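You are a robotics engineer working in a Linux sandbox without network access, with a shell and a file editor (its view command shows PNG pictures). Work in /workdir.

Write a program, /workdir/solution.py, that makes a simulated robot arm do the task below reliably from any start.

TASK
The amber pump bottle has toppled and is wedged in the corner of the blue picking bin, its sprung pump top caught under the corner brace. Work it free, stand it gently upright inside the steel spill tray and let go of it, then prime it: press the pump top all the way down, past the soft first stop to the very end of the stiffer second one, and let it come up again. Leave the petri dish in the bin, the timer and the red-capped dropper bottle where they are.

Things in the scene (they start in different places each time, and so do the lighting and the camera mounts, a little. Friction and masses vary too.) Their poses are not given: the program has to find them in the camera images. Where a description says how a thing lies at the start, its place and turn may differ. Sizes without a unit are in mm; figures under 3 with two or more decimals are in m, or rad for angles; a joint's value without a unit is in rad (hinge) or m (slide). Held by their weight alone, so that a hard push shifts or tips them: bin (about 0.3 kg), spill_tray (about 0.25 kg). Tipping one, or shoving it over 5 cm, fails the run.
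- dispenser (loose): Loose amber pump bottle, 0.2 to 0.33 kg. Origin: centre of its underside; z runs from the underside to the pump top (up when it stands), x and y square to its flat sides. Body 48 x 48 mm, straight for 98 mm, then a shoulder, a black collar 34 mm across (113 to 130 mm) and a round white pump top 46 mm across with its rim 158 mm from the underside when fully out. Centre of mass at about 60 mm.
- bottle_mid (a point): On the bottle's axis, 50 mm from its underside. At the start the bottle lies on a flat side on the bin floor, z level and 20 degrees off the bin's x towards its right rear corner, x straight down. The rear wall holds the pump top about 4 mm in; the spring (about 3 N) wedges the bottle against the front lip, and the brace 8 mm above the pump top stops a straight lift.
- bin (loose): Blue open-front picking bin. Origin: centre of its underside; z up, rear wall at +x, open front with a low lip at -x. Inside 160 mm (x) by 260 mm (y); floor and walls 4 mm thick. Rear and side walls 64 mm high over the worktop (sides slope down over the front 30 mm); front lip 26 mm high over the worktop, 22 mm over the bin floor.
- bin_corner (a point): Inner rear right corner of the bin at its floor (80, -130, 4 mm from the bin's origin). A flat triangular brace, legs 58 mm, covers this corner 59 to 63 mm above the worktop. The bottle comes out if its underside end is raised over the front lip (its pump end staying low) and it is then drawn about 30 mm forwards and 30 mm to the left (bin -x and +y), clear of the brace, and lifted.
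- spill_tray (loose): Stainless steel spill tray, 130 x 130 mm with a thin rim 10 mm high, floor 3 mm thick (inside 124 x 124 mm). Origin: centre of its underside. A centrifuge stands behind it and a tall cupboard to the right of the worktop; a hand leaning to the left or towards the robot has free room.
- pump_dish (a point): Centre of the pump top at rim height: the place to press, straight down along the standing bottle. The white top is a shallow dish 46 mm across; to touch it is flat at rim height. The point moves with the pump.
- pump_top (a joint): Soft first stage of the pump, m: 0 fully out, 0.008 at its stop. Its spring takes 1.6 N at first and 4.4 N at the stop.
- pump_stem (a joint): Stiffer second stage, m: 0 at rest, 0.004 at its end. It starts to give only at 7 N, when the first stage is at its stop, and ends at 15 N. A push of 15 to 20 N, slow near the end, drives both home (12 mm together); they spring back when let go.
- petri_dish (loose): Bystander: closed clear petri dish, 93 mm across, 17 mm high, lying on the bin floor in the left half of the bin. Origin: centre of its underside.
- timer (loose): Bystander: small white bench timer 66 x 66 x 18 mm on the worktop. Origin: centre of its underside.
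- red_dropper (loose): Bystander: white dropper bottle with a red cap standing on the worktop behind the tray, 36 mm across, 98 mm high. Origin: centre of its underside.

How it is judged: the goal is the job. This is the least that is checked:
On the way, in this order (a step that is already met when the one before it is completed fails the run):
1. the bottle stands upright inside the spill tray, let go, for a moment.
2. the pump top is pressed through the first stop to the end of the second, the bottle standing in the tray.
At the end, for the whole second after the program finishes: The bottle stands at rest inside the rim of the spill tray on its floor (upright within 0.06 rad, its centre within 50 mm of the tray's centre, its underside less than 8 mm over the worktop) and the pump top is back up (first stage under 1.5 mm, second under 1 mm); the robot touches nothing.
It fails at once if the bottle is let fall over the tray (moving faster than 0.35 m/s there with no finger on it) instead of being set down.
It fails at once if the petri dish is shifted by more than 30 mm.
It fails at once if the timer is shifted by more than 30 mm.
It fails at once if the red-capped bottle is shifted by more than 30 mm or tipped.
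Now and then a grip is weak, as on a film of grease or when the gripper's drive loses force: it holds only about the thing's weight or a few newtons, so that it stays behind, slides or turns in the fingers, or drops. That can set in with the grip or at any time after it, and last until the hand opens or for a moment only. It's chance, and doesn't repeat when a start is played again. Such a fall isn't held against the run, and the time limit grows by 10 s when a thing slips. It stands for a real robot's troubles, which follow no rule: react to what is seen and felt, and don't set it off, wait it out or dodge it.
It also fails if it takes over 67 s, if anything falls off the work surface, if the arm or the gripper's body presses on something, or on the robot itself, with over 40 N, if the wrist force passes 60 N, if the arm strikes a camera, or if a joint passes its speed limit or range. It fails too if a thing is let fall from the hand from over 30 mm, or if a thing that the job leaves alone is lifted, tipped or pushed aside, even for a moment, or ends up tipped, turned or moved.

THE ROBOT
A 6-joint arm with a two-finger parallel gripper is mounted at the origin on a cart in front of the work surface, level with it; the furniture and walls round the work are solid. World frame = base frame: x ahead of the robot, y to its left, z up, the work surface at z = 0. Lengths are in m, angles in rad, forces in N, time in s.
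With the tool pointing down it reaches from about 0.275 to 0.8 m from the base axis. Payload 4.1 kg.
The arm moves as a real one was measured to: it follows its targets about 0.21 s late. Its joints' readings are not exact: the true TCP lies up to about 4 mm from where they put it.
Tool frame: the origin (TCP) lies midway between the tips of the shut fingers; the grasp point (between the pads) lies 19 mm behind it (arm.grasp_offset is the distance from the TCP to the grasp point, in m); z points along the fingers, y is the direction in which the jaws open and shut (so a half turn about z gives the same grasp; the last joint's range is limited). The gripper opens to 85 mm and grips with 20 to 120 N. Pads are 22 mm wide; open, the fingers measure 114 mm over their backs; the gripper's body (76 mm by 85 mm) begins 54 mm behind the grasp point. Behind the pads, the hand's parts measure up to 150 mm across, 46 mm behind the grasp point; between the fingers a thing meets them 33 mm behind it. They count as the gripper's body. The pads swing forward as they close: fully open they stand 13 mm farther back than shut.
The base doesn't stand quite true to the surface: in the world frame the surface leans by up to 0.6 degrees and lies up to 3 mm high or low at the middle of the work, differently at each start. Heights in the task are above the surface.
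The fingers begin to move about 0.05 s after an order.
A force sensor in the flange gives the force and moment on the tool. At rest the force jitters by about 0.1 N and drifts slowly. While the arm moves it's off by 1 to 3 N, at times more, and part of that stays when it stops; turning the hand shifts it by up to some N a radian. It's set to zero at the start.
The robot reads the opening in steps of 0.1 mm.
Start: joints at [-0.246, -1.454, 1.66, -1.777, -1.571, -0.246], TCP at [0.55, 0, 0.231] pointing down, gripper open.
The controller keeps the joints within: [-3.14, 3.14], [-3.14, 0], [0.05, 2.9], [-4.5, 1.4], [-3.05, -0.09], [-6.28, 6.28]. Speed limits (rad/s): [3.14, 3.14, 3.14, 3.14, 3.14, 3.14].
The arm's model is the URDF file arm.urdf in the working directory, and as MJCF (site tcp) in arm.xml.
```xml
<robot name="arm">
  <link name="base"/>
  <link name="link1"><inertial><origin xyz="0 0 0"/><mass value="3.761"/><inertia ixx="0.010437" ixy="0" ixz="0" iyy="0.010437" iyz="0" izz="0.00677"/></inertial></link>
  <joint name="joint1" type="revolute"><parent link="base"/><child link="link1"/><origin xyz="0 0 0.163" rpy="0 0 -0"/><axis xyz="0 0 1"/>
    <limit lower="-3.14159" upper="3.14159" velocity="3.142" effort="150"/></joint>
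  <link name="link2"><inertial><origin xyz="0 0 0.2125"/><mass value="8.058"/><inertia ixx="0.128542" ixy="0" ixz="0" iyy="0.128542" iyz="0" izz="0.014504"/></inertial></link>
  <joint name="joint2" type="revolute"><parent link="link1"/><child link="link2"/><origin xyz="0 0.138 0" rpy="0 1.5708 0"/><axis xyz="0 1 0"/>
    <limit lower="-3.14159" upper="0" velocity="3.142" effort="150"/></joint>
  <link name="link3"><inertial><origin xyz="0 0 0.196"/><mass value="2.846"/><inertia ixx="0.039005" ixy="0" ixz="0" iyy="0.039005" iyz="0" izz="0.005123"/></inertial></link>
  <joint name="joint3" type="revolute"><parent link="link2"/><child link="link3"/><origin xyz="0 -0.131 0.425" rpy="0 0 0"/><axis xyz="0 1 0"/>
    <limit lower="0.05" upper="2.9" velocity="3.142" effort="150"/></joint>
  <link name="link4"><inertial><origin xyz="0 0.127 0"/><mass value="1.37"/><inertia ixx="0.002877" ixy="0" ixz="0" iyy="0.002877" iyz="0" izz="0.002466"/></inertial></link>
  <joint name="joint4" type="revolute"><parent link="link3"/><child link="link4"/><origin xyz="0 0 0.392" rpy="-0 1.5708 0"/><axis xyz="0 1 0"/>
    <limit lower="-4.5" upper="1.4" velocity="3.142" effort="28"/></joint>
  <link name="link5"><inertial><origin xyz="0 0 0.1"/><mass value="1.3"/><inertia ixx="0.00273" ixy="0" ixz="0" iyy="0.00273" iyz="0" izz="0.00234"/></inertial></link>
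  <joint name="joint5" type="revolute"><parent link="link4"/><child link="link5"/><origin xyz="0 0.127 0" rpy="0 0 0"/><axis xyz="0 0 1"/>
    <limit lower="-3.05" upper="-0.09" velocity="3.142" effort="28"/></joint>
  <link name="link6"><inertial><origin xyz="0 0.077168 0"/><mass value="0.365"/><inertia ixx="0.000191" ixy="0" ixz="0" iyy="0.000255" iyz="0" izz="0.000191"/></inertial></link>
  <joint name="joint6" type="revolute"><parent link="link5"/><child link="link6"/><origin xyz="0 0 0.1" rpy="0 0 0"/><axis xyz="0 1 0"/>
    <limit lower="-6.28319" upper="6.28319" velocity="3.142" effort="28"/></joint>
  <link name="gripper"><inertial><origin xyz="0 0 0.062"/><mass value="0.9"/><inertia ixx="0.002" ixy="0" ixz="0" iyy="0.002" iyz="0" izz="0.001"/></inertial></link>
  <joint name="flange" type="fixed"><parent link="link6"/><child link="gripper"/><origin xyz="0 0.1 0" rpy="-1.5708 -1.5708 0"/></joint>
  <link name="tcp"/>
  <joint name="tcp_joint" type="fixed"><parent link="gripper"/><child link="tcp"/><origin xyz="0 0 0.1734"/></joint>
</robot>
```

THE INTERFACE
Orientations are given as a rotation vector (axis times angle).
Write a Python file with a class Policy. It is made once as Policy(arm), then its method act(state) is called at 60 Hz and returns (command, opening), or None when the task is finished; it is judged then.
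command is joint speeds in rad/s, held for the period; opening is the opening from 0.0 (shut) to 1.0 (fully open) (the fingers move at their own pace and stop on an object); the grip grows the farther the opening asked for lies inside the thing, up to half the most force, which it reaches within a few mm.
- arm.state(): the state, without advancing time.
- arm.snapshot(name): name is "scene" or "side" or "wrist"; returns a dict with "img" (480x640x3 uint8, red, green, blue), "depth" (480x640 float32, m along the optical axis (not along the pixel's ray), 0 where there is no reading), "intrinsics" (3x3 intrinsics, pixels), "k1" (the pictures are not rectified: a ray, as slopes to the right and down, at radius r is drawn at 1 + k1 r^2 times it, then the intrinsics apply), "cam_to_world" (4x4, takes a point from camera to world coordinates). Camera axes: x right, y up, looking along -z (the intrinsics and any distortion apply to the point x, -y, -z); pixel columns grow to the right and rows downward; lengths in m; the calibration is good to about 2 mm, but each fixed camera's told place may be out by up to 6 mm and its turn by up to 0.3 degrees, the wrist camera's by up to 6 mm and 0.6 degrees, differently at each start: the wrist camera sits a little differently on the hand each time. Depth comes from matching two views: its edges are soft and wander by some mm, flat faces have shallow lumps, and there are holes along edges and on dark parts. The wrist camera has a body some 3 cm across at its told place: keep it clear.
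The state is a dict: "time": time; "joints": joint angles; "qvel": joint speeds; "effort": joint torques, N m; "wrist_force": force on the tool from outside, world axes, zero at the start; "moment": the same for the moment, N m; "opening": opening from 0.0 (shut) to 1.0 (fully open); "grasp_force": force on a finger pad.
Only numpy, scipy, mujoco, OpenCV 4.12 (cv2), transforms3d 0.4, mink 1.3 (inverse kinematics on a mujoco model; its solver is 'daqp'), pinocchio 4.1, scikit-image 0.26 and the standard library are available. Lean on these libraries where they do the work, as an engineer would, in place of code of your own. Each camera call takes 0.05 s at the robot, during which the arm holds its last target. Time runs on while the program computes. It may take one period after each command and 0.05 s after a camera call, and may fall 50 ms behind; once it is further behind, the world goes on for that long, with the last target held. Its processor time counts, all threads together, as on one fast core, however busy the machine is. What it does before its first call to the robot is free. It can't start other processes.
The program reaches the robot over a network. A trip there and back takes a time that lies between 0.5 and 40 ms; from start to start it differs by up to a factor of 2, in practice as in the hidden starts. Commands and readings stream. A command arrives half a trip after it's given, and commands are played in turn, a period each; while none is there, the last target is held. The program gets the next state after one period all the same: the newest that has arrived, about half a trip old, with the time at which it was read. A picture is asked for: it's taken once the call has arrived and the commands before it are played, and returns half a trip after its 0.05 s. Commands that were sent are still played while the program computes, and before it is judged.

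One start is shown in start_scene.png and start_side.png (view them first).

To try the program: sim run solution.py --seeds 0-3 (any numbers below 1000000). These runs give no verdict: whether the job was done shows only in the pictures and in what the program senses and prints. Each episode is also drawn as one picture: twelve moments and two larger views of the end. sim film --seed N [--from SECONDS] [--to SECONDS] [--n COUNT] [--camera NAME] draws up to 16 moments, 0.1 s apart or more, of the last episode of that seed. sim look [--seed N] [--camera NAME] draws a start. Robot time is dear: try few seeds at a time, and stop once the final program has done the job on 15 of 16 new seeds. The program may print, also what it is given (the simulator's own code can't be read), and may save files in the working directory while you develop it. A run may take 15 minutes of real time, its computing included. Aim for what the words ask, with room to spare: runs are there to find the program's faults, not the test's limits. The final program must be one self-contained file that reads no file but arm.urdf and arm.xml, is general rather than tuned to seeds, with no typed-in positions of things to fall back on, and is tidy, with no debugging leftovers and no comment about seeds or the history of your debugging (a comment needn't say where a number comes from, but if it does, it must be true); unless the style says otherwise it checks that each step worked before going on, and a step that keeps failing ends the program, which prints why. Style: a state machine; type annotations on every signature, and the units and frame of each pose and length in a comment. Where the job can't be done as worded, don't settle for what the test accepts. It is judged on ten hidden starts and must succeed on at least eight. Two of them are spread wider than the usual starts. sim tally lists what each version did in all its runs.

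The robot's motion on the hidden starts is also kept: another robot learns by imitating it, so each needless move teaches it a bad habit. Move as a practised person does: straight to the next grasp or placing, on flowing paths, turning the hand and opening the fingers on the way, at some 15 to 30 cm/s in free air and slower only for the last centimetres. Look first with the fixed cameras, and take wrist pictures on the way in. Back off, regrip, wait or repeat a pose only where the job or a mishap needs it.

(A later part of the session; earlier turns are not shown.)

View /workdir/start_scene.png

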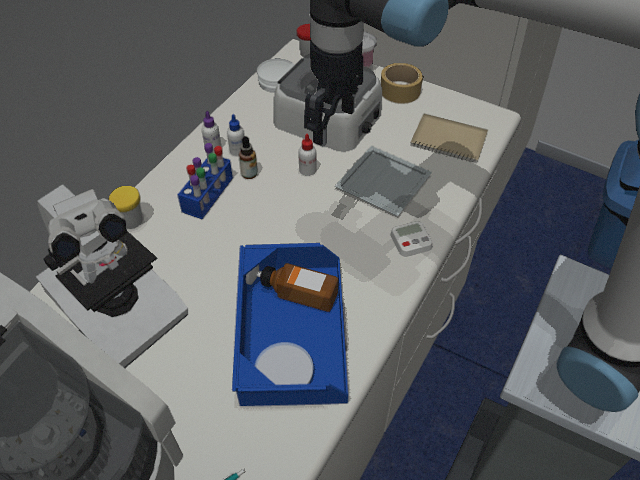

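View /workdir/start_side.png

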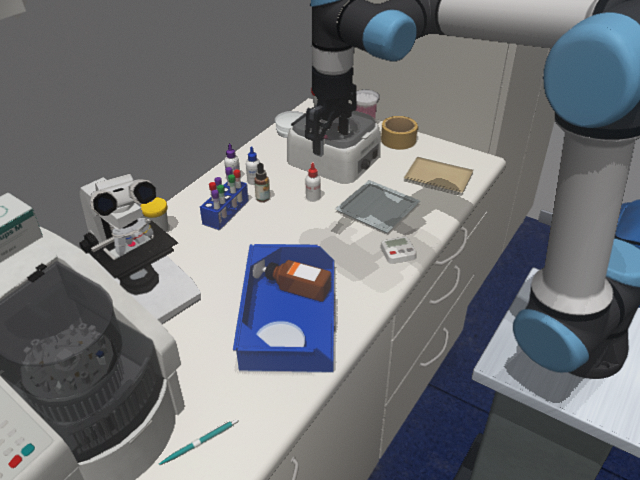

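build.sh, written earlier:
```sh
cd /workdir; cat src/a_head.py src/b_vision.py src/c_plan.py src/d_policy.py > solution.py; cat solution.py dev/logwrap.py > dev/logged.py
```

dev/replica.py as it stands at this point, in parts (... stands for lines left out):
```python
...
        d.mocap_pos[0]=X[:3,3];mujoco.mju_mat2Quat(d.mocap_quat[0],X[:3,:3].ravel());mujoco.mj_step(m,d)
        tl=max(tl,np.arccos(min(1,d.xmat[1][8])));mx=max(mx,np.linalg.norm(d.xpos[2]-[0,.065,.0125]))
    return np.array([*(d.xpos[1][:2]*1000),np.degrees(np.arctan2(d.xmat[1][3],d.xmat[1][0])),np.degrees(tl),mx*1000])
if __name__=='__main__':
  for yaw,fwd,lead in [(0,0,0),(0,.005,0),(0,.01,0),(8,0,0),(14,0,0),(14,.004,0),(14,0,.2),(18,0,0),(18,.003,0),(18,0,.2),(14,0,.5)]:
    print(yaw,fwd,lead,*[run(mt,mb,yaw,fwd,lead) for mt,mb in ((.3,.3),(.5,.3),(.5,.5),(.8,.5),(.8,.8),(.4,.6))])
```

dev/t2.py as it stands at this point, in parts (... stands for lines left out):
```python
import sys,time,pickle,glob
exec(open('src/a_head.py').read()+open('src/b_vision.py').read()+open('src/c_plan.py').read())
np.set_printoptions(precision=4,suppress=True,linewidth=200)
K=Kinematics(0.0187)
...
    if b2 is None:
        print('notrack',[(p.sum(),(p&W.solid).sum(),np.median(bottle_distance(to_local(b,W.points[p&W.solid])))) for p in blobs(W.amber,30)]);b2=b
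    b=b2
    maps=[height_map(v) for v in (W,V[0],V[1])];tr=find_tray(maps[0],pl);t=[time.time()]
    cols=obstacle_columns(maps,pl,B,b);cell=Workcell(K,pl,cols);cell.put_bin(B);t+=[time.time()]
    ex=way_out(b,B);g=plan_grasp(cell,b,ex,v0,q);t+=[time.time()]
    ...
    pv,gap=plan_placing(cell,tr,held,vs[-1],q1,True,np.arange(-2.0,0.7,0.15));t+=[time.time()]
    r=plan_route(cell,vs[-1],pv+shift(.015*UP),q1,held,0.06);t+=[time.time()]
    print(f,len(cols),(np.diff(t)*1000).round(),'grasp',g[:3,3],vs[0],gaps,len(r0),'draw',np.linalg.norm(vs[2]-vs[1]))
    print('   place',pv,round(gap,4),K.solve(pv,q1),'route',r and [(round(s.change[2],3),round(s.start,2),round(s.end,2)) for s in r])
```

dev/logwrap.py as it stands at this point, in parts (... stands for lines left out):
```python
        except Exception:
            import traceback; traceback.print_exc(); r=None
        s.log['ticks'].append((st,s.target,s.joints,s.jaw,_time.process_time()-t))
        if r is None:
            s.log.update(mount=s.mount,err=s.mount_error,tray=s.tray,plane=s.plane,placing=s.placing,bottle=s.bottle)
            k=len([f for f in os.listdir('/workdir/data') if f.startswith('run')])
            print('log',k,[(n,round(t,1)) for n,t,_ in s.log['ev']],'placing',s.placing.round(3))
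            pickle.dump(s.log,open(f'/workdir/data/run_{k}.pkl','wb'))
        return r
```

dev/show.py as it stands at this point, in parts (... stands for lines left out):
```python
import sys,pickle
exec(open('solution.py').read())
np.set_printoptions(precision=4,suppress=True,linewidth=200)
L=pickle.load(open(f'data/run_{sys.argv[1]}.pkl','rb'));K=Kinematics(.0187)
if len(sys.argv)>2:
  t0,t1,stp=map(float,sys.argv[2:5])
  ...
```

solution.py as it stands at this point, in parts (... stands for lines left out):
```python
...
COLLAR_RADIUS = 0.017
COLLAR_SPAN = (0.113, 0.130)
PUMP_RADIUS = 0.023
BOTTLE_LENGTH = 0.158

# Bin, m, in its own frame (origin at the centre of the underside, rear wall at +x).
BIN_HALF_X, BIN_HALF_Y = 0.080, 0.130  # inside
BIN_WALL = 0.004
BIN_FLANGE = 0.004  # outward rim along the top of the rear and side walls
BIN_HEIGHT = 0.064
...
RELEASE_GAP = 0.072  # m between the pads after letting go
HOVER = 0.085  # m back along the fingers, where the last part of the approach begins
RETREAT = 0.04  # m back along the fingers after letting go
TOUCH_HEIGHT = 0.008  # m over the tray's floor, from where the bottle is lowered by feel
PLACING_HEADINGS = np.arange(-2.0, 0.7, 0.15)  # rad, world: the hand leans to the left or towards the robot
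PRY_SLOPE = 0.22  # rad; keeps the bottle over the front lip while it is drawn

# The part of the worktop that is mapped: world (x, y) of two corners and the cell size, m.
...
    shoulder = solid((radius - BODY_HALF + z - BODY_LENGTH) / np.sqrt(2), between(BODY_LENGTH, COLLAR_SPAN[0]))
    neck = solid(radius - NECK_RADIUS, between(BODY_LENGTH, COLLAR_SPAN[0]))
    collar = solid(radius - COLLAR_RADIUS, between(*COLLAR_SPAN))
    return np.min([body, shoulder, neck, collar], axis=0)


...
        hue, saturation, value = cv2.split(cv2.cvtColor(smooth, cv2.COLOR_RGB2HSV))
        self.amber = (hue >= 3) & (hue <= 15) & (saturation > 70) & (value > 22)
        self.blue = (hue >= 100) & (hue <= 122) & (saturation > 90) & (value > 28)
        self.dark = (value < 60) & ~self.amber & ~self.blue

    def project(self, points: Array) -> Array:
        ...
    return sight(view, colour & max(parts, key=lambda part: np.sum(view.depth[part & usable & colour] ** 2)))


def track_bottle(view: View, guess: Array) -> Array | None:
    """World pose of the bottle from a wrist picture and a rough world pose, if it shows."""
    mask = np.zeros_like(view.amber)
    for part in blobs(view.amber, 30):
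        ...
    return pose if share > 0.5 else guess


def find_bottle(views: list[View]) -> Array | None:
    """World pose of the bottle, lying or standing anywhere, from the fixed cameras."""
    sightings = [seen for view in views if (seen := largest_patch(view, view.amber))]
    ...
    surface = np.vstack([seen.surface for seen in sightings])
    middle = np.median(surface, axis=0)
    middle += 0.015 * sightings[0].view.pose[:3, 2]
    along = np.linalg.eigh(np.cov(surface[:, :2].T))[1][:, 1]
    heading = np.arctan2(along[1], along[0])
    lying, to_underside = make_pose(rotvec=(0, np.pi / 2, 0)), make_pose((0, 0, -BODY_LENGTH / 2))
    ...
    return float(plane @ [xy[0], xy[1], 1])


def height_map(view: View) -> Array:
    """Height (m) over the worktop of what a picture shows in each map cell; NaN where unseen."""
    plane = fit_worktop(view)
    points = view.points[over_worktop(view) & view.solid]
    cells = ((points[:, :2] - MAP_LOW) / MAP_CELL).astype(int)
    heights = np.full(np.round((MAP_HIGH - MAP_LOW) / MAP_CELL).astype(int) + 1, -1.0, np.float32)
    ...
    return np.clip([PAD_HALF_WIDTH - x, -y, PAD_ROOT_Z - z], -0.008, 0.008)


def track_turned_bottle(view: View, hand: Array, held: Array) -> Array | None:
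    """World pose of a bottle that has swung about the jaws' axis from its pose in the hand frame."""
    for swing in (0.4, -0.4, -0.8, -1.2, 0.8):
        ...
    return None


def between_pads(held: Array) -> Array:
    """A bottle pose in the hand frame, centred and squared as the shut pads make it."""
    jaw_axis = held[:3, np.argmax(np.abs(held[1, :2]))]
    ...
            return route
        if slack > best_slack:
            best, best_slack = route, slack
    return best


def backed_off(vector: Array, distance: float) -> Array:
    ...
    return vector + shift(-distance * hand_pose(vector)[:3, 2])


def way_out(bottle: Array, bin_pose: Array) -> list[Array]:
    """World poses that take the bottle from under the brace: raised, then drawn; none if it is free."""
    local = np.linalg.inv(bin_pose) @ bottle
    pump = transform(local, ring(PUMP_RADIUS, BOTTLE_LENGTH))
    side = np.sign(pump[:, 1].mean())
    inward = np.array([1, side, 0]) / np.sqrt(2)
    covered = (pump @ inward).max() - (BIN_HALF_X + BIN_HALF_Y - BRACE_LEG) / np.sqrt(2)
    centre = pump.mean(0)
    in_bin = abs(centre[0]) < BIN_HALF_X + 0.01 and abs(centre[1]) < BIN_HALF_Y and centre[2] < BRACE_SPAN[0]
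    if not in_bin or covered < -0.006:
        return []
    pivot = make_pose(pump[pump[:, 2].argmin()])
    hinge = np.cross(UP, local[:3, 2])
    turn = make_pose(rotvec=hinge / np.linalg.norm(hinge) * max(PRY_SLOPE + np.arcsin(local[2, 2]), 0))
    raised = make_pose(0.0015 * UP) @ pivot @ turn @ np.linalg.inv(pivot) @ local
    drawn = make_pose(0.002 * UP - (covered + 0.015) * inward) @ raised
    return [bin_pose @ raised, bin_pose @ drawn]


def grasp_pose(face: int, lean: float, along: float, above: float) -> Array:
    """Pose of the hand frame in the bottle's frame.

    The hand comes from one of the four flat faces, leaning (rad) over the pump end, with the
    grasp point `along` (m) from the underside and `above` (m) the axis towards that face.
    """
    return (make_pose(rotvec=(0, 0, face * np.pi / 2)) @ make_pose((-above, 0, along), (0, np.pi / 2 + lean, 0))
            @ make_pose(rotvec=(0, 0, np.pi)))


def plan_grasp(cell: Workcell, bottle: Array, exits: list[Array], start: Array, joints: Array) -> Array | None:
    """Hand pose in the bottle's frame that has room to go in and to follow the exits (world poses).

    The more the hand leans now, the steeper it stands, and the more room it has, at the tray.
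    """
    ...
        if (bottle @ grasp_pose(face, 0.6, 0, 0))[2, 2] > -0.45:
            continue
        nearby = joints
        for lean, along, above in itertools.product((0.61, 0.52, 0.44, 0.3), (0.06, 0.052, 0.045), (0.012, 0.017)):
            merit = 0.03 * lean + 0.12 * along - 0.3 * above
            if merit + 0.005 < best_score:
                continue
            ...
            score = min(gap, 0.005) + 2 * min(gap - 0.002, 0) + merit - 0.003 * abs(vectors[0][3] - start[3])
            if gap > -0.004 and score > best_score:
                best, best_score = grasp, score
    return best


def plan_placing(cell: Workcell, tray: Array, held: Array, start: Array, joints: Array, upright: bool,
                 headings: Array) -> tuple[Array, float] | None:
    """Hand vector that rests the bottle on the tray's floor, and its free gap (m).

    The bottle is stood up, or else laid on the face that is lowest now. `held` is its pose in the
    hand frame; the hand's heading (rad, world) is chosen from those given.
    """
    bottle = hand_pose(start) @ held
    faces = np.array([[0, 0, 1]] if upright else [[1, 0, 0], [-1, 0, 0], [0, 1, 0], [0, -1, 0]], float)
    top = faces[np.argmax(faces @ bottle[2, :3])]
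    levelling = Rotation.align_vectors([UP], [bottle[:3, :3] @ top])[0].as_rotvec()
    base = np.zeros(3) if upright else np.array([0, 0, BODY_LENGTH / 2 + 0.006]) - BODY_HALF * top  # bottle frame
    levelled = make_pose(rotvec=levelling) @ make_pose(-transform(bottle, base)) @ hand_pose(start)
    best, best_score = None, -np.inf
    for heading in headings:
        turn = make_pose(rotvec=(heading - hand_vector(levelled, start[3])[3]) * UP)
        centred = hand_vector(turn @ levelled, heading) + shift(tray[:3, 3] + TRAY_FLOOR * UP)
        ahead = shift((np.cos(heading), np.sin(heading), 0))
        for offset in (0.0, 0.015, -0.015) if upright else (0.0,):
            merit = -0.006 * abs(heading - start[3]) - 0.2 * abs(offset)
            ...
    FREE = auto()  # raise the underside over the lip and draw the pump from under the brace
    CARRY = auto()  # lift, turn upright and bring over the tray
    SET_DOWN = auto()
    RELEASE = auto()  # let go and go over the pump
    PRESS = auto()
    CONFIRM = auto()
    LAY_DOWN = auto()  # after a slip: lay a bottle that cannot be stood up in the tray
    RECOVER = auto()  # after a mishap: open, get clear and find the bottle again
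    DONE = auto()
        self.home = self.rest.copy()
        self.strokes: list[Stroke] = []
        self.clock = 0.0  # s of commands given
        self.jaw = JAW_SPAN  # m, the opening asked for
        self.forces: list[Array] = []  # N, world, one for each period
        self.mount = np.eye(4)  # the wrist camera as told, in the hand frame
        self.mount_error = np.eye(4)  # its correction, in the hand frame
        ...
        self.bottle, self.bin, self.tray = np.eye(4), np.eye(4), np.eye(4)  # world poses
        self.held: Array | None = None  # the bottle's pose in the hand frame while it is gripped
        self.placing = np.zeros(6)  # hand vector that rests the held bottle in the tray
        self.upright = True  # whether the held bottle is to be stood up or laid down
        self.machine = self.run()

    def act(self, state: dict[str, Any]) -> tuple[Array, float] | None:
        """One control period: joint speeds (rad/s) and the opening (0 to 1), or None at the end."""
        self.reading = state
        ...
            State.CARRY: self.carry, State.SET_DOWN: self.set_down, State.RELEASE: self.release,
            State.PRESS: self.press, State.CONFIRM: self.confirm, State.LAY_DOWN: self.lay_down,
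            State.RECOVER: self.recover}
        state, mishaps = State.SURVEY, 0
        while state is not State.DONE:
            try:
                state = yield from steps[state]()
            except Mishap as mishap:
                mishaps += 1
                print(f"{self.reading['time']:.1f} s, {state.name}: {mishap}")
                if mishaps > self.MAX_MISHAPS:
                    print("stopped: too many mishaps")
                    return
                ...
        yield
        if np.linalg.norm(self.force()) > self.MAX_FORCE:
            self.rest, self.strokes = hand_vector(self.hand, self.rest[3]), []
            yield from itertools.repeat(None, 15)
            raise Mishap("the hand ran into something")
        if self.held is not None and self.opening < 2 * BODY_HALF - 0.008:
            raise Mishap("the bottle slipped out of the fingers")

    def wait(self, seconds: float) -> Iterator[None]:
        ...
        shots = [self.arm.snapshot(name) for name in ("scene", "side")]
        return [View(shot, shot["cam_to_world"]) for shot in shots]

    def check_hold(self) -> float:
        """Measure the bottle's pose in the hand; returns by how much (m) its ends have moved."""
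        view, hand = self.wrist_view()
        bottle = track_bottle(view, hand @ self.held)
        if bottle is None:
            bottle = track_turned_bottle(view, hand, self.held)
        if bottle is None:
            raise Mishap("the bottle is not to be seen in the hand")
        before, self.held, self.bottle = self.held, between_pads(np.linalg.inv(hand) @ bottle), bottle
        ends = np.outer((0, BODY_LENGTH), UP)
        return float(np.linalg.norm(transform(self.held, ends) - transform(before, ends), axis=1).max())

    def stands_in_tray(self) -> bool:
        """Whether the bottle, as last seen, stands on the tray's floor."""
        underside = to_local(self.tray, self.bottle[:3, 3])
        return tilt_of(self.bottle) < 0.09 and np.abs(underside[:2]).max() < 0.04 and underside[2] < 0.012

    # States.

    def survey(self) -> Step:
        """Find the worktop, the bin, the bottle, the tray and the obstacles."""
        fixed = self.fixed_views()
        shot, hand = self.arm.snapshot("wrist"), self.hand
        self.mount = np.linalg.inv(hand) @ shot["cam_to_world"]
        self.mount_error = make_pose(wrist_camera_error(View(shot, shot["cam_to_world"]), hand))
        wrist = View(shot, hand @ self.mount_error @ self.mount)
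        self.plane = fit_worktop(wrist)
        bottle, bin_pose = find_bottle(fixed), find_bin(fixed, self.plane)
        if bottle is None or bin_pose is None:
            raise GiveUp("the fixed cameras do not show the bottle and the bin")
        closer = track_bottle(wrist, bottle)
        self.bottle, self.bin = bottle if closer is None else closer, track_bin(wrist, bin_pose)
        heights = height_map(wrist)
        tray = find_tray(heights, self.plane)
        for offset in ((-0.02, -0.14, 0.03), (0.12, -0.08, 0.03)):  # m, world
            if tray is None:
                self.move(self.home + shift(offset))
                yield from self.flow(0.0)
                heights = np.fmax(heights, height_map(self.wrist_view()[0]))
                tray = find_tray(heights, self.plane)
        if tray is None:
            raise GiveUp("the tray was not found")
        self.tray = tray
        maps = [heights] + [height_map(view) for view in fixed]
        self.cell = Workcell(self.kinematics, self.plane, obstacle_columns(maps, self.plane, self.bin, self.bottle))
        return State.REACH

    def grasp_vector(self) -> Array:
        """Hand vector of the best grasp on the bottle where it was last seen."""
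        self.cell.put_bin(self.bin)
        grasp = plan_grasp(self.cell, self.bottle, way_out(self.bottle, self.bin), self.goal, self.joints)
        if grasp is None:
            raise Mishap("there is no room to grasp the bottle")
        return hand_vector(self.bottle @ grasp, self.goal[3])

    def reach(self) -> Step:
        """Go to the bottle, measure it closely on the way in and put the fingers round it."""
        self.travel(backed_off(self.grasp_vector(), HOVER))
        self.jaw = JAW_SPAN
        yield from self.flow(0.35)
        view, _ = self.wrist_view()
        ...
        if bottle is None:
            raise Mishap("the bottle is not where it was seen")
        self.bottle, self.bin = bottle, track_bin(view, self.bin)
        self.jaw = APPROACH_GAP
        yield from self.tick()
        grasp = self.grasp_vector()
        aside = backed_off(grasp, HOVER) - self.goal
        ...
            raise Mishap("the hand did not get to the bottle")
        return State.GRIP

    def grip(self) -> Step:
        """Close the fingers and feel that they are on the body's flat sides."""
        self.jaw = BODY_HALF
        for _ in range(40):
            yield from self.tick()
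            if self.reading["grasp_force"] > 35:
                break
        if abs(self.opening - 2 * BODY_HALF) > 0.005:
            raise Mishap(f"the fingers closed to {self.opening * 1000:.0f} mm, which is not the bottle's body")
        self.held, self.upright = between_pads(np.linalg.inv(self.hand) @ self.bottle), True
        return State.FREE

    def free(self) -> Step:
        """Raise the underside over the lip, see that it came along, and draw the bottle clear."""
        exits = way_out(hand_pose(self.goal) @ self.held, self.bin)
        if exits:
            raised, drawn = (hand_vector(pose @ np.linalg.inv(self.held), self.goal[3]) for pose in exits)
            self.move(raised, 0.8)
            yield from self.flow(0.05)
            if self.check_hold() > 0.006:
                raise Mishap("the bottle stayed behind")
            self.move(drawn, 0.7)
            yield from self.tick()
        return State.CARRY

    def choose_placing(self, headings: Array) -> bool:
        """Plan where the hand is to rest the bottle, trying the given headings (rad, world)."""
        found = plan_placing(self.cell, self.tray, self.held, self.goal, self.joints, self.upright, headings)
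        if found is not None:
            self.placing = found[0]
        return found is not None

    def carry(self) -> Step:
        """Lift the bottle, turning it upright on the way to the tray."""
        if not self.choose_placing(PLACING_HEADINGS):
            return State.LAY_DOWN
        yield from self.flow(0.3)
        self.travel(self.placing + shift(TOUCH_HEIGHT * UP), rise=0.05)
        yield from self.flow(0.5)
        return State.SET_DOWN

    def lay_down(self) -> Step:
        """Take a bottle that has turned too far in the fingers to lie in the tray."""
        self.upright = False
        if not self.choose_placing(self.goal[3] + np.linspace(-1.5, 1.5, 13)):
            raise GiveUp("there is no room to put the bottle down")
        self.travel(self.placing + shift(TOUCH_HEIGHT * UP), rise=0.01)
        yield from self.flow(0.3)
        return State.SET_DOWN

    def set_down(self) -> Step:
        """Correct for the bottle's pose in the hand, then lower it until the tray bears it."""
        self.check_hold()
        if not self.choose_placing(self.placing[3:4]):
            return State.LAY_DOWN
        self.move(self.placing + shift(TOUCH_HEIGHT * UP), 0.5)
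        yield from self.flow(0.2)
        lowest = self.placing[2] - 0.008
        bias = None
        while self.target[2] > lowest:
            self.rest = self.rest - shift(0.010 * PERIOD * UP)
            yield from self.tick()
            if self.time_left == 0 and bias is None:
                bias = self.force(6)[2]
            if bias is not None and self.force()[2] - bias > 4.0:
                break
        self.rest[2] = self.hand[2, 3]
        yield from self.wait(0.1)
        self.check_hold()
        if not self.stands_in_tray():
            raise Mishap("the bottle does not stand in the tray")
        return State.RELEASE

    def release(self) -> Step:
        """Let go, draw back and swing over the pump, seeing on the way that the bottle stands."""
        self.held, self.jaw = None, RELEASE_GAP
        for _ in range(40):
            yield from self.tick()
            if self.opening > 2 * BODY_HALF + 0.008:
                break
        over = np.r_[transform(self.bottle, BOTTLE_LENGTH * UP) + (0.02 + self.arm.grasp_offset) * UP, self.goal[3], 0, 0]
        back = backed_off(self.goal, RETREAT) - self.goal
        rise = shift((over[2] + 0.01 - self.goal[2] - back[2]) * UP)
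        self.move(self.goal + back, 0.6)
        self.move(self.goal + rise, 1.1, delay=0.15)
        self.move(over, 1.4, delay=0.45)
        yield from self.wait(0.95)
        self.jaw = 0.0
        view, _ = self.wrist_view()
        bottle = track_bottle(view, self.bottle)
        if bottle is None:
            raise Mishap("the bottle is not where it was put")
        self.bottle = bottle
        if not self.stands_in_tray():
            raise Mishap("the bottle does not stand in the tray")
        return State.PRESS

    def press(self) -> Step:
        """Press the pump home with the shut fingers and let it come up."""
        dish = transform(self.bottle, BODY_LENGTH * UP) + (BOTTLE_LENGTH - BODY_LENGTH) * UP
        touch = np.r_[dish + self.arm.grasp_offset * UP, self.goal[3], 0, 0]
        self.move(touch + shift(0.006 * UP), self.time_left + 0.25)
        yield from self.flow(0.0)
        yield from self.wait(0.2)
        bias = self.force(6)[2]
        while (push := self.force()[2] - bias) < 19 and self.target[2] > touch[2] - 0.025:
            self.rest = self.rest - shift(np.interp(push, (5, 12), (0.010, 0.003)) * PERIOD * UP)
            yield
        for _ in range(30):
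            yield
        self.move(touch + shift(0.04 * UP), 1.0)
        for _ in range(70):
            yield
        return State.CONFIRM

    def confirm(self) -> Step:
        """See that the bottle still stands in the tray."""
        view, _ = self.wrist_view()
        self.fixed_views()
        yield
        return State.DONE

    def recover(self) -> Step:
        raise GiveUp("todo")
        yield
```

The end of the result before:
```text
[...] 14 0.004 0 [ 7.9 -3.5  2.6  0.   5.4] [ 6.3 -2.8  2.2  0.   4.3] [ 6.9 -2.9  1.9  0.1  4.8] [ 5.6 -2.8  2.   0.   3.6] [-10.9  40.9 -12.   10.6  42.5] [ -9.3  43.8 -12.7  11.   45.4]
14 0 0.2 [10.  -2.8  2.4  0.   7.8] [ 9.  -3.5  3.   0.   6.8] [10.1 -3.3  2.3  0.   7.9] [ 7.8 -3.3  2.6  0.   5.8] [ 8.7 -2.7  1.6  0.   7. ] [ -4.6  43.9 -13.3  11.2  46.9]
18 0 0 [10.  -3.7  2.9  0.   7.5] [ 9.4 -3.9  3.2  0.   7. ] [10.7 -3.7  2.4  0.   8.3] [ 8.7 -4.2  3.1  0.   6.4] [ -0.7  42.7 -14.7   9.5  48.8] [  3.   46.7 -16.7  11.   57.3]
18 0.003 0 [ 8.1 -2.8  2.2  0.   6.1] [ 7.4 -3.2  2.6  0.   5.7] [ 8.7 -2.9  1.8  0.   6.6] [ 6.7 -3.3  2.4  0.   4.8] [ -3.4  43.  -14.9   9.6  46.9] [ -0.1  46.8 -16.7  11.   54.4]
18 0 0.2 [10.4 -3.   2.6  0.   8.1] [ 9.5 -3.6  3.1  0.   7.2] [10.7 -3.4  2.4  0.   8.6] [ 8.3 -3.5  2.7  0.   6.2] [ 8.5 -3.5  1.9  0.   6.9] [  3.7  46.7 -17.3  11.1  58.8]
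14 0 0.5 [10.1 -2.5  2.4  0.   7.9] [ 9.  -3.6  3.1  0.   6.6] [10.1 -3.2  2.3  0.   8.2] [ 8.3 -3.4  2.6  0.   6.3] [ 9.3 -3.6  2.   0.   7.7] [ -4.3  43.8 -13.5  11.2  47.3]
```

```bash
cd /workdir; sed -i 's/-fwd\*a,0,0/-fwd*b-F2*a,0,0/; s/^DAMP=2/DAMP=2;F2=.003/' dev/replica.py; cat > dev/r2.py <<'E'
exec(open('dev/replica.py').read().split("if __name__")[0])
for yaw,fwd,lead,up in [(14,.005,.2,.0015),(14,.005,.4,.0015),(16,.004,.3,.0015),(16,.007,.3,.0015),(16,.007,.5,.0015),(16,.009,.5,.0015),(16,.007,.5,0.0),(18,.008,.3,.0015),(18,.008,.4,.0015),(20,.009,.3,.0015)]:
    print(yaw,fwd,lead,*[run(mt,mb,yaw,fwd,lead,.8,up) for mt,mb in ((.3,.3),(.5,.3),(.5,.5),(.8,.5),(.8,.8),(.4,.6))])
E
python dev/r2.py
```

```text
14 0.005 0.2 [ 4.4 -1.1  0.9  0.   3.7] [ 3.8 -1.5  1.3  0.   3.1] [ 4.7 -1.1  0.7  0.   3.8] [ 3.  -1.1  0.9  0.   2.3] [ 4.1 -0.2 -0.2  0.   3.7] [-12.5  43.9 -13.3  11.2  45.2]
14 0.005 0.4 [ 4.5 -0.9  0.9  0.   3.8] [ 3.9 -1.4  1.2  0.   3.1] [ 4.8 -0.9  0.7  0.   4.1] [ 2.9 -0.9  0.8  0.   2.1] [ 3.7 -0.6  0.2  0.   3.1] [-12.2  43.8 -13.6  11.2  45.2]
16 0.004 0.3 [ 5.4 -1.2  1.2  0.   4.5] [ 4.8 -1.8  1.5  0.   3.8] [ 5.8 -1.4  0.9  0.   4.9] [ 3.8 -1.4  1.1  0.   2.9] [ 4.4 -1.   0.5  0.   3.4] [ -7.1  45.4 -15.5  11.2  47.5]
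16 0.007 0.3 [ 3.4 -0.5  0.6  0.   2.9] [ 2.9 -1.   0.9  0.   2.4] [ 3.7 -0.4  0.4  0.   3.2] [ 2.3 -0.7  0.6  0.   1.6] [ 2.9 -0.4 -0.   0.   2.5] [-10.2  45.4 -15.5  11.2  46.8]
16 0.007 0.5 [ 3.4 -0.6  0.6  0.   3. ] [ 2.9 -1.   0.9  0.   2.4] [ 3.6 -0.4  0.4  0.   3.2] [ 2.3 -0.6  0.6  0.   1.6] [ 3.  -0.4  0.   0.   2.5] [-10.5  45.1 -15.3  11.2  46.6]
16 0.009 0.5 [ 2.1 -0.1  0.2  0.   2.2] [ 1.6 -0.5  0.5  0.   1.3] [ 2.4  0.2 -0.1  0.   2.3] [ 1.4 -0.2  0.3  0.   1. ] [ 2.1  0.3 -0.4  0.   2.1] [-12.3  45.2 -15.4  11.2  46.3]
16 0.007 0.5 [3.4 0.  0.5 0.  2.8] [ 2.9 -0.6  0.7  0.   2.2] [ 3.6 -0.2  0.3  0.   2.9] [ 1.8 -0.6  0.4  0.   1.3] [ 1.5 -0.5  0.2  0.   1.2] [ 7.3  2.6 -2.   0.   9.1]
18 0.008 0.3 [ 3.  -0.4  0.4  0.   2.7] [ 2.5 -0.8  0.7  0.   2. ] [ 3.1 -0.4  0.3  0.   2.7] [ 2.1 -0.7  0.6  0.   1.6] [ 2.7 -0.5  0.   0.   2.4] [ -6.9  46.8 -17.5  11.2  49.3]
18 0.008 0.4 [ 3.  -0.3  0.4  0.   2.8] [ 2.5 -0.8  0.7  0.   2. ] [ 3.1 -0.3  0.3  0.   2.7] [ 2.1 -0.7  0.6  0.   1.5] [ 2.8 -0.5  0.   0.   2.4] [ -7.1  46.6 -17.4  11.2  48.9]
20 0.009 0.3 [ 2.8 -0.5  0.5  0.   2.6] [ 2.4 -0.9  0.8  0.   2.1] [ 3.2 -0.2  0.2  0.   2.9] [ 2.1 -0.6  0.5  0.   1.6] [ 2.5 -0.6  0.   0.   2.3] [ -3.8  47.9 -19.5  11.2  54. ]
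```

```bash
cd /workdir; python - <<'E'
import re
def sub(f,a,b,n=1):
    s=open(f).read(); assert a in s,(f,a); open(f,'w').write(s.replace(a,b))
def cut(f,a,b,new):
    s=open(f).read(); i=s.index(a); j=s.index(b,i) if b else len(s); open(f,'w').write(s[:i]+new+s[j:])
A,B,C,D=['src/'+x for x in ('a_head.py','b_vision.py','c_plan.py','d_policy.py')]
sub(A,"BOTTLE_LENGTH = 0.158\n","""BOTTLE_LENGTH = 0.158
PUMP_THICKNESS = 0.006
PUMP_TRAVEL = 0.012
STEM_END_FORCE, STEM_RATE = 15.0, 2000.0  # N at the end of the pump's second stage, and its N/m
""")
sub(A,"    return np.min([body, shoulder, neck, collar], axis=0)","""    pump = solid(radius - PUMP_RADIUS, between(BOTTLE_LENGTH - PUMP_THICKNESS, BOTTLE_LENGTH))
    return np.min([body, shoulder, neck, collar, pump], axis=0)""")
sub(A,"PRY_SLOPE =","SLACK_ANGLE = 0.60  # rad off the bin's x at which the bottle is no longer wedged\nPRY_SLOPE =")
sub(A,"TOUCH_HEIGHT = 0.008","TOUCH_HEIGHT = 0.007")
sub(B,"        self.dark = (value < 60) & ~self.amber & ~self.blue","        self.dark = grow(~grow((value >= 60) | self.amber | self.blue, 3), 3)")
cut(B,"    along = np.linalg.eigh","    def merit",'''    along = np.linalg.eigh(np.cov(surface.T))[1][:, 2]
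    axes = [along, -along] if abs(along[2]) < 0.9 else []
    turns = [(np.arctan2(axis[1], axis[0]), np.arccos(axis[2])) for axis in axes] + [(0, 0), (np.pi / 4, 0)]
    guesses = [make_pose(middle, heading * UP) @ make_pose(rotvec=(0, tilt, 0)) @ make_pose(-BODY_LENGTH / 2 * UP)
               for heading, tilt in turns]

''')
cut(C,"def way_out","def grasp_pose",'''def way_out(bottle: Array, bin_pose: Array) -> list[Array]:
    """World poses that take the bottle from under a brace: swung, raised, drawn; none if it is free.

    Swinging the underside along the lip first slackens the pump's spring, which would
    otherwise lift the light bin with the bottle or kick it away.
    """
    local = np.linalg.inv(bin_pose) @ bottle
    rim = ring(PUMP_RADIUS, BOTTLE_LENGTH)
    centre = transform(local, BOTTLE_LENGTH * UP)
    side = np.sign(centre[1])
    inward = np.array([1, side, 0]) / np.sqrt(2)  # into the corner

    def covered(pose: Array) -> float:
        return (transform(pose, rim) @ inward).max() - (BIN_HALF_X + BIN_HALF_Y - BRACE_LEG) / np.sqrt(2)

    def turned(pose: Array, pivot: Array, rotvec: Array) -> Array:
        return make_pose(pivot, rotvec) @ make_pose(-pivot) @ pose

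    in_bin = abs(centre[0]) < BIN_HALF_X + 0.01 and abs(centre[1]) < BIN_HALF_Y and centre[2] < BRACE_SPAN[0]
    if not in_bin or covered(local) < -0.006:
        return []
    swing = np.clip(SLACK_ANGLE - side * np.arctan2(local[1, 2], local[0, 2]), 0, 0.3)
    swung = make_pose((-0.028 * swing, 0, 0.0007)) @ turned(local, centre, side * swing * UP)
    hinge = np.cross(UP, swung[:3, 2])
    hinge *= max(PRY_SLOPE + np.arcsin(swung[2, 2]), 0) / np.linalg.norm(hinge)
    pump = transform(swung, rim)
    raised = make_pose((-0.003, 0, 0.0015)) @ turned(swung, pump[pump[:, 2].argmin()], hinge)
    drawn = make_pose(0.002 * UP - (covered(raised) + 0.014) * inward) @ raised
    return [bin_pose @ pose for pose in (swung, raised, drawn)]


''')
sub(C,"itertools.product((0.61, 0.52, 0.44, 0.3), (0.06, 0.052, 0.045), (0.012, 0.017)):\n            merit = 0.03 * lean","itertools.product((0.61, 0.52, 0.44, 0.3), (0.06, 0.052, 0.045), (0.012, 0.016, 0.019)):\n            merit = 0.08 * lean")
sub(C,"top = faces[np.argmax(faces @ bottle[2, :3])]","top = faces[np.argmax(faces @ (bottle[2, :3] - 0.5 * held[2, :3]))]")
sub(C,"or else laid on the face that is lowest now","or else laid with the face towards the hand on top")
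cut(C,"        ahead = shift(","    return best\n",'''        for offset in ((0, 0), (0.018, 0), (-0.018, 0), (0, 0.018), (0, -0.018)) if upright else ((0, 0),):
            merit = -0.006 * abs(heading - start[3]) - 0.3 * np.hypot(*offset)
            if merit + 0.02 < best_score:
                continue
            vector = centred + shift(transform(make_pose(rotvec=heading * UP), (*offset, 0)))
            gaps, joints = cell.gaps([vector, backed_off(vector, RETREAT)], joints, RELEASE_GAP)
            gap = min(gaps.min(), 0.008 + cell.gaps([vector], joints, RELEASE_GAP, held)[0][0])
            score = min(gap, 0.02) + merit
            if gap > 0.0 and score > best_score:
                best, best_score = vector, score
            if gap < -0.02:
                break
''')
sub(C,"-> tuple[Array, float] | None:\n    \"\"\"Hand vector that rests the bottle on the tray's floor, and its free gap (m).","-> Array | None:\n    \"\"\"Hand vector that rests the bottle on the tray's floor with room round the hand and arm.")
sub(C,"    for heading in headings:\n        turn","    for heading in sorted(headings, key=lambda heading: abs(heading - start[3])):\n        turn")

sub(D,"""    RELEASE = auto()  # let go and go over the pump
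""","""    RELEASE = auto()  # let go and swing over the pump
""")
sub(D,"lay a bottle that cannot be stood up in the tray","put the bottle down to grip it anew")
sub(D,"""        self.upright = True  # whether the held bottle is to be stood up or laid down
""","""        self.refuge: Array | None = None  # world pose to which a slipping bottle can be put back
        self.primed = False
        self.mishaps = 0
""")
sub(D,"state, mishaps = State.SURVEY, 0","state = State.SURVEY")
sub(D,"mishaps += 1","self.mishaps += 1");sub(D,"if mishaps >","if self.mishaps >")
sub(D,"""            yield from itertools.repeat(None, 15)
""","""            yield from itertools.repeat(None, 20)
""")
sub(D,"""            raise Mishap("the bottle slipped out""","""            self.held = None
            raise Mishap("the bottle slipped out""")
cut(D,"    def check_hold","    # States.",'''    def check_hold(self) -> float:
        """Measure the bottle's pose in the hand; returns by how much (m) its body's ends have moved."""
        view, hand = self.wrist_view()
        bottle = track_held_bottle(view, hand, self.held)
        if bottle is None:
            hand, bottle = self.hand, find_bottle(self.fixed_views())
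        if bottle is None:
            raise Mishap("the bottle is not to be seen in the hand")
        before, self.held, self.bottle = self.held, between_pads(np.linalg.inv(hand) @ bottle), bottle
        ends = np.outer((0, BODY_LENGTH), UP)
        return float(np.linalg.norm(transform(self.held, ends) - transform(before, ends), axis=1).max())

    def stands_in_tray(self, tolerance: float = 0.09) -> bool:
        """Whether the bottle, as last seen, is on the tray's floor and upright within a tolerance (rad)."""
        underside = to_local(self.tray, self.bottle[:3, 3])
        return tilt_of(self.bottle) < tolerance and np.abs(underside[:2]).max() < 0.04 and underside[2] < 0.014

    def see_standing(self) -> View:
        """Take a wrist picture and check in it that the bottle stands in the tray."""
        view, _ = self.wrist_view()
        bottle = track_bottle(view, self.bottle)
        if bottle is None:
            raise Mishap("the bottle is not where it was put")
        self.bottle = bottle
        if not self.stands_in_tray():
            raise Mishap("the bottle does not stand in the tray")
        return view

    # Parts of states.

    def open_fingers(self) -> Iterator[None]:
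        """Open until the pads are clear of the bottle."""
        self.held, self.jaw = None, RELEASE_GAP
        for _ in range(40):
            yield
            if self.opening > 2 * BODY_HALF + 0.008:
                return

    def lower(self, push: float) -> Generator[None, None, bool]:
        """Sink, on top of the strokes, until the support answers with a force (N); False if it never does."""
        lowest = self.placing[2] - 0.008  # m, world
        while self.hand[2, 3] > lowest + 0.001:
            if self.goal[2] > lowest:
                self.rest = self.rest - shift(0.012 * PERIOD * UP)
            yield from self.tick()
            free = np.median(self.forces[-40:-6], axis=0)[2]
            if self.force()[2] - free > push:
                self.rest, self.strokes = hand_vector(self.hand, self.rest[3]) - shift(0.0003 * UP), []
                yield from self.wait(0.15)
                if self.force()[2] - free > push / 2:
                    return True
        return False

    def over_pump(self, height: float) -> Array:
        """Hand vector with the shut fingertips a height (m) over the standing bottle's pump top."""
        dish = transform(self.bottle, BODY_LENGTH * UP) + (BOTTLE_LENGTH - BODY_LENGTH) * UP
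        return np.r_[dish + (self.arm.grasp_offset + height) * UP, self.goal[3], 0, 0]

''')
sub(D,'''        self.jaw = APPROACH_GAP
        yield from self.tick()
''','''        if self.mishaps:
            tray = find_tray(height_map(view, self.plane), self.plane)
            if tray is not None and np.linalg.norm(tray[:3, 3] - self.tray[:3, 3]) < 0.04:
                self.tray = tray
        yield from self.tick()
''')
sub(D,"""        self.jaw = JAW_SPAN
        yield from self.flow(0.35)""","""        self.jaw = APPROACH_GAP
        yield from self.flow(0.3)""")
sub(B,"""def height_map(view: View) -> Array:""","""def height_map(view: View, plane: Array) -> Array:""")
sub(B,"""    plane = fit_worktop(view)
    points = view""","""    points = view""")
sub(D,"height_map(wrist)","height_map(wrist, self.plane)");sub(D,"height_map(self.wrist_view()[0])","height_map(self.wrist_view()[0], self.plane)")
sub(D,"[height_map(view) for","[height_map(view, fit_worktop(view)) for")
cut(B,"def track_turned_bottle","def between_pads",'''def track_held_bottle(view: View, hand: Array, held: Array) -> Array | None:
    """World pose of a bottle that may have swung about the jaws' axis from its pose in the hand frame."""
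    for swing in (0.0, 0.45, 0.9, 1.35, 1.8, -0.45):
        bottle = track_bottle(view, hand @ make_pose(rotvec=(0, -swing, 0)) @ held)
        if bottle is not None:
            return bottle
    return None


''')
cut(D,"    def grip(self)",None,'''    def grip(self) -> Step:
        """Close the fingers softly and feel that they are on the body's flat sides."""
        while self.jaw > BODY_HALF and self.reading["grasp_force"] < 35:
            self.jaw -= 0.04 * PERIOD
            yield from self.tick()
        self.jaw = BODY_HALF
        if abs(self.opening - 2 * BODY_HALF) > 0.005:
            raise Mishap(f"the fingers closed to {self.opening * 1000:.0f} mm, which is not the bottle's body")
        if self.reading["grasp_force"] < 12:
            raise Mishap("the grip is too weak")
        self.held = between_pads(np.linalg.inv(self.hand) @ self.bottle)
        self.refuge = hand_pose(self.goal) @ self.held
        return State.FREE

    def free(self) -> Step:
        """Swing and raise the underside over the lip, see that it came along, and draw the bottle clear."""
        exits = way_out(self.refuge, self.bin)
        if exits:
            swung, raised, drawn = (hand_vector(pose @ np.linalg.inv(self.held), self.goal[3]) for pose in exits)
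            self.move(swung, 0.75)
            self.move(raised, 0.75, delay=0.3)
            yield from self.flow(0.05)
            if self.check_hold() > 0.006:
                yield from self.open_fingers()
                raise Mishap("the bottle stayed behind")
            self.move(drawn, 0.65)
            self.refuge = exits[-1]
            yield from self.tick()
        return State.CARRY

    def choose_placing(self, headings: Array, upright: bool = True) -> bool:
        """Plan where the hand is to rest the bottle in the tray, trying the given headings (rad, world)."""
        placing = plan_placing(self.cell, self.tray, self.held, self.goal, self.joints, upright, headings)
        if placing is not None:
            self.placing = placing
        return placing is not None

    def carry(self) -> Step:
        """Lift the bottle and turn it upright on the way to the tray, seeing that it stays put in the hand."""
        has_room = self.choose_placing(PLACING_HEADINGS)
        yield from self.flow(0.3)
        if not has_room:
            self.refuge = None
            return State.LAY_DOWN
        self.travel(self.placing + shift(TOUCH_HEIGHT * UP), rise=0.05)
        yield from self.wait(0.75)
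        if self.check_hold() > 0.01:
            return State.LAY_DOWN
        self.refuge = None
        yield from self.flow(0.5)
        return State.SET_DOWN

    def set_down(self) -> Step:
        """Correct for the bottle's pose in the hand, then lower it until the tray bears it."""
        for _ in range(3):
            slipped = self.check_hold() > 0.006
            if slipped:
                self.halt()
            if not self.choose_placing(self.goal[3] + np.array([0, -0.3, 0.3, -0.6, 0.6])[:5 if slipped else 1]):
                break
            if slipped:
                self.travel(self.placing + shift(3 * TOUCH_HEIGHT * UP))
                yield from self.flow(0.0)
                continue
            self.move(self.placing + shift(TOUCH_HEIGHT * UP), max(self.time_left, 0.5))
            yield from self.flow(0.25)
            touched = yield from self.lower(4.0)
            slid = self.check_hold() > 0.003
            if self.stands_in_tray(0.2) and (touched or slid):
                return State.RELEASE
            if not touched and not slid:
                self.tray = make_pose(-TOUCH_HEIGHT * UP) @ self.tray
                continue
            self.move(self.goal + shift(0.025 * UP))
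            yield from self.flow(0.0)
        return State.LAY_DOWN

    def release(self) -> Step:
        """Let go, draw back and swing over the pump."""
        yield from self.open_fingers()
        over = self.over_pump(0.02)
        self.move(backed_off(self.goal, RETREAT), 0.6)
        self.move(self.goal + shift((over[2] + 0.012 - self.goal[2]) * UP), 1.1, delay=0.15)
        self.move(over, 1.4, delay=0.5)
        yield from self.wait(1.0)
        return State.PRESS

    def press(self) -> Step:
        """Press the pump home with the shut fingers, feeling for its end, and let it come up."""
        self.jaw = 0.0
        self.see_standing()
        touch = self.over_pump(0.0)
        self.move(touch + shift(0.004 * UP), self.time_left + 0.2)
        yield from self.flow(0.0)
        free = np.median(self.forces[-12:], axis=0)[2]
        while (push := self.force()[2] - free) < 17.5:
            if self.target[2] < touch[2] - PUMP_TRAVEL - 0.012:
                raise Mishap("the fingers missed the pump")
            # The arm lags, so aim at where the spring's force says the end of the stroke is.
            end = self.hand[2, 3] - max(STEM_END_FORCE - push, 0) / STEM_RATE - 0.001
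            self.rest = self.rest - shift(np.clip((self.target[2] - end) / 0.12, 0.0007, 0.014) * PERIOD * UP)
            yield from self.tick()
        yield from self.wait(0.3)
        depth = touch[2] - self.hand[2, 3]
        if abs(depth - PUMP_TRAVEL) > 0.007 or self.force(6)[2] - free < STEM_END_FORCE + 1:
            raise Mishap(f"the pump stopped {depth * 1000:.0f} mm down, which is not its end")
        self.primed = True
        self.move(touch + shift(0.04 * UP), 0.9)
        return State.CONFIRM

    def confirm(self) -> Step:
        """See, with the hand clear, that the bottle stands and its pump top is back up."""
        yield from self.flow(-self.LAG)
        view = self.see_standing()
        points = to_local(self.bottle, view.points[view.solid & ~view.dark])
        top = points[(np.hypot(points[:, 0], points[:, 1]) < PUMP_RADIUS) & (points[:, 2] > COLLAR_SPAN[1]), 2]
        if len(top) and np.median(top) < BOTTLE_LENGTH - 0.009:
            raise GiveUp("the pump top stays down")
        return State.DONE

    def lay_down(self) -> Step:
        """Put the bottle back where it last lay, or lay it in the tray, to grip it anew."""
        self.halt()
        back = None if self.refuge is None else hand_vector(self.refuge @ np.linalg.inv(self.held), self.goal[3])
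        if back is not None and self.cell.gaps([back], self.joints, RELEASE_GAP)[0][0] > -0.003:
            self.placing = back
        elif not self.choose_placing(self.goal[3] + np.linspace(-1.5, 1.5, 13), upright=False):
            raise GiveUp("there is no room to put the bottle down")
        self.travel(self.placing + shift(0.09 * UP))
        yield from self.flow(0.2)
        self.move(self.placing + shift(TOUCH_HEIGHT * UP), 1.6)
        yield from self.lower(10.0)
        self.bottle = self.hand @ self.held
        yield from self.open_fingers()
        raise Mishap("the bottle was put down to be gripped anew")

    def recover(self) -> Step:
        """Take the job up again: carry on with a held bottle, or else get clear and find it."""
        self.halt()
        if self.held is not None:
            self.move(self.goal + shift(0.01 * UP))
            return State.CARRY
        if self.jaw > 0:
            yield from self.open_fingers()
        back = backed_off(self.goal, 0.05)
        self.move(back + shift(0.02 * UP))
        yield from self.flow(-self.LAG)
        bottle = track_bottle(self.wrist_view()[0], self.bottle)
        if bottle is None:
            bottle = find_bottle(self.fixed_views())
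        for offset in ((0, 0, 0.02), (-0.04, -0.14, 0.05), (0.1, 0.12, 0.05)):  # m, world
            if bottle is None:
                self.travel(self.home + shift(offset), rise=max(self.home[2] - self.goal[2], 0.001))
                self.jaw = JAW_SPAN
                yield from self.flow(-self.LAG)
                bottle = find_bottle(self.fixed_views())
            if bottle is None:
                bottle = find_bottle([self.wrist_view()[0]])
        if bottle is None:
            raise GiveUp("the bottle is lost")
        self.bottle = bottle
        if not self.stands_in_tray():
            return State.REACH
        self.travel(self.over_pump(0.05), rise=max(self.over_pump(0.05)[2] - self.goal[2], 0.001))
        yield from self.flow(0.0)
        return State.CONFIRM if self.primed else State.PRESS
''')
E
sed -i 's/maps=\[height_map(v) for/maps=[height_map(v,fit_worktop(v)) for/' dev/t2.py dev/t1.py
sed -i 's/pv,gap=plan_placing(\(.*\));t+=/pv=plan_placing(\1);gap=float(cell.gaps([pv,backed_off(pv,.04)],q1,.072)[0].min());t+=/; s/(round(s.change\[2\],3),round(s.start,2),round(s.end,2))/np.round([s.change[2],s.start,s.end],2).tolist()/' dev/t2.py
python - <<'E'
s=open('/workdir/dev/logwrap.py').read()
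s=s.replace("            k=len(","""            if 'b0' in s.log:
                B0=s.log['b0'][0];B=find_bin(s.fixed_views(),s.plane);d=np.linalg.inv(B0)@B
                print('bin moved mm',(d[:2,3]*1000).round(1),'deg',np.degrees(np.arctan2(d[1,0],d[0,0])).round(1))
            k=len(""")
s=s.replace("        if r is None:\n","""        if r is None:
            sh=s.log['shots'];s.log['b0']=[find_bin([View(x[2],x[2]['cam_to_world']) for x in sh[:2]],s.plane)]
            ev=s.log['ev']+[('end',0,len(s.log['ticks']))]
            print('peak dF',[(a[0],round(float(np.linalg.norm(np.array(s.forces[a[2]:b[2]+1])-s.forces[a[2]],axis=1).max()))) for a,b in zip(ev,ev[1:])])
""")
open('/workdir/dev/logwrap.py','w').write(s)
E
sh build.sh; OMP_NUM_THREADS=1 python dev/t2.py
cat > dev/t4.py <<'E'
import sys,pickle
exec(open('solution.py').read())
np.set_printoptions(precision=4,suppress=True,linewidth=200)
L=pickle.load(open(f'data/run_{sys.argv[1]}.pkl','rb'));K=Kinematics(.0187)
for n,t,s,held,b,_ in L['shots'][3:]:
    if n!='wrist':continue
    h=s['cam_to_world']@np.linalg.inv(L['mount']);v=View(s,h@L['err']@L['mount'])
    g=b if held is None else h@held
    r=track_bottle(v,g);print(t,None if r is None else (r[:3,3],r[:3,2],fit_bottle([sight(v,v.amber&v.pixels_near(transform(r,.06*UP),.08))],r,.001)[1]))
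    if r is not None:
        p=to_local(r,v.points[v.solid&~v.dark]);top=p[(np.hypot(p[:,0],p[:,1])<.023)&(p[:,2]>.13)]
        if len(top):print('   top',len(top),np.median(top,axis=0))
E
python dev/t4.py 0
```

```text
data/start_0.pkl 377 [22. 27.  7.  6. 17.] grasp [-0.019  0.     0.045] [ 0.444   0.1036  0.0486 -0.7348  0.6197 -0.0398] [0.0042 0.0174 0.0129 0.0155] 1 draw 0.21176747968825224
   place [ 0.4989 -0.1625  0.0458 -0.95   -0.9608 -0.    ] 0.0242 [-0.3435 -0.9383  2.4146 -3.9131 -2.0569  0.3782] route [[0.08, 0.0, 0.75], [0.0, 0.19, 2.15], [-0.1, 1.62, 2.43]]
data/start_1.pkl 388 [20. 34.  6.  5.  6.] grasp [-0.019  0.     0.045] [ 0.5491 -0.003   0.0459 -0.1015  0.6285 -0.0103] [0.0012 0.0162 0.0121 0.0145] 1 draw 0.2031388641645492
   place [ 0.4842 -0.1755  0.048  -0.35   -0.9608 -0.    ] 0.0286 [-0.7991 -0.9351  2.6038 -4.1504 -1.2069 -0.2694] route [[0.06, 0.0, 0.65], [0.0, 0.16, 2.12], [-0.07, 1.67, 2.36]]
data/start_2.pkl 424 [17. 28.  6.  5. 24.] grasp [-0.019  0.     0.045] [ 0.4713  0.1272  0.0496 -0.6586  0.624  -0.0182] [0.0022 0.018  0.0137 0.0163] 1 draw 0.207684060660328
   place [ 0.5149 -0.1385  0.05   -0.95   -0.9608 -0.    ] 0.0267 [-0.267  -0.9524  2.3747 -3.8305 -2.1145  0.4361] route [[0.08, 0.0, 0.75], [0.0, 0.41, 2.37], [-0.1, 2.09, 2.89]]
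data/start_3.pkl 370 [19. 62.  6.  5. 18.] grasp [-0.019  0.     0.045] [ 0.4968  0.1677  0.0438 -0.275   0.6135  0.0715] [-0.0029  0.015   0.0138  0.015 ] 1 draw 0.21783443865415517
   place [ 0.6133 -0.0689  0.0428 -0.5    -0.9608 -0.    ] 0.03 [-0.2436 -0.8821  2.2442 -3.8779 -1.7802  0.1491] route [[0.08, 0.0, 0.75], [0.0, 0.19, 2.15], [-0.1, 1.62, 2.43]]
data/start_4.pkl 386 [18. 66.  6.  6. 17.] grasp [-0.019  0.     0.045] [ 0.4878  0.0707  0.0473 -0.0791  0.6278  0.088 ] [-0.0036  0.0141  0.0123  0.0137] 1 draw 0.20295169606232194
   place [ 0.6154 -0.0782  0.0457 -0.2    -0.9608 -0.    ] 0.0232 [-0.4201 -0.9015  2.2976 -3.9162 -1.3908 -0.1275] route [[0.08, 0.0, 0.75], [0.0, 0.19, 2.15], [-0.1, 1.63, 2.43]]
data/start_5.pkl 395 [16. 29.  6. 78. 13.] grasp [-0.019  0.     0.045] [ 0.476   0.1372  0.0408 -0.942   0.6067 -0.0339] [0.0031 0.02   0.0155 0.0179] 1 draw 0.2243699801217955
   place [ 0.4255 -0.1651  0.0459 -1.1    -0.9608 -0.    ] 0.0192 [-0.3529 -0.9605  2.5551 -3.9751 -2.1615  0.4878] route [[0.06, 0.0, 0.65], [0.0, 0.36, 2.32], [-0.07, 2.08, 2.76]]
data/start_6.pkl 391 [19. 55.  6.  5. 18.] grasp [-0.019  0.     0.045] [ 0.4581  0.1716  0.0457 -0.2631  0.6138  0.0306] [-0.001   0.0182  0.014   0.0162] 1 draw 0.2176649756577232
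   place [ 0.5093 -0.1769  0.0472 -0.5    -0.9608 -0.    ] 0.03 [-0.6428 -0.9287  2.5126 -4.1106 -1.4539 -0.0822] route [[0.08, 0.0, 0.75], [0.0, 0.19, 2.25], [-0.1, 1.73, 2.53]]
1.0917 (array([0.5026, 0.0006, 0.0278]), array([ 0.9951, -0.0979, -0.0169]), 0.896875)
   top 3 [-0.0102  0.0067  0.1301]
3.375 (array([ 0.5099, -0.0003,  0.0508]), array([ 0.9848, -0.0614, -0.1623]), 0.909375)
6.1917 (array([ 0.5016, -0.1802,  0.0935]), array([0.039 , 0.0163, 0.9991]), 0.909375)
   top 1659 [-0.0198 -0.0013  0.1528]
7.6917 (array([ 0.5019, -0.1829,  0.003 ]), array([0.0091, 0.0145, 0.9999]), 0.953125)
   top 1569 [-0.0191 -0.0017  0.1522]
8.8917 (array([ 0.5009, -0.1819,  0.0023]), array([0.005 , 0.0013, 1.    ]), 0.984375)
   top 1995 [-0.      0.      0.1533]
14.6583 (array([ 0.4996, -0.1839,  0.0036]), array([0.0128, 0.0149, 0.9998]), 0.9243986254295533)
   top 1324 [ 0.0038 -0.003   0.1523]
Traceback (most recent call last):
  File "/workdir/dev/t2.py", line 23, in <module>
    print(f,len(cols),(np.diff(t)*1000).round(),'grasp',g[:3,3],vs[0],gaps,len(r0),'draw',np.linalg.norm(vs[2]-vs[1]))
                                                                                                         ~~^^^
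IndexError: list index out of range
```

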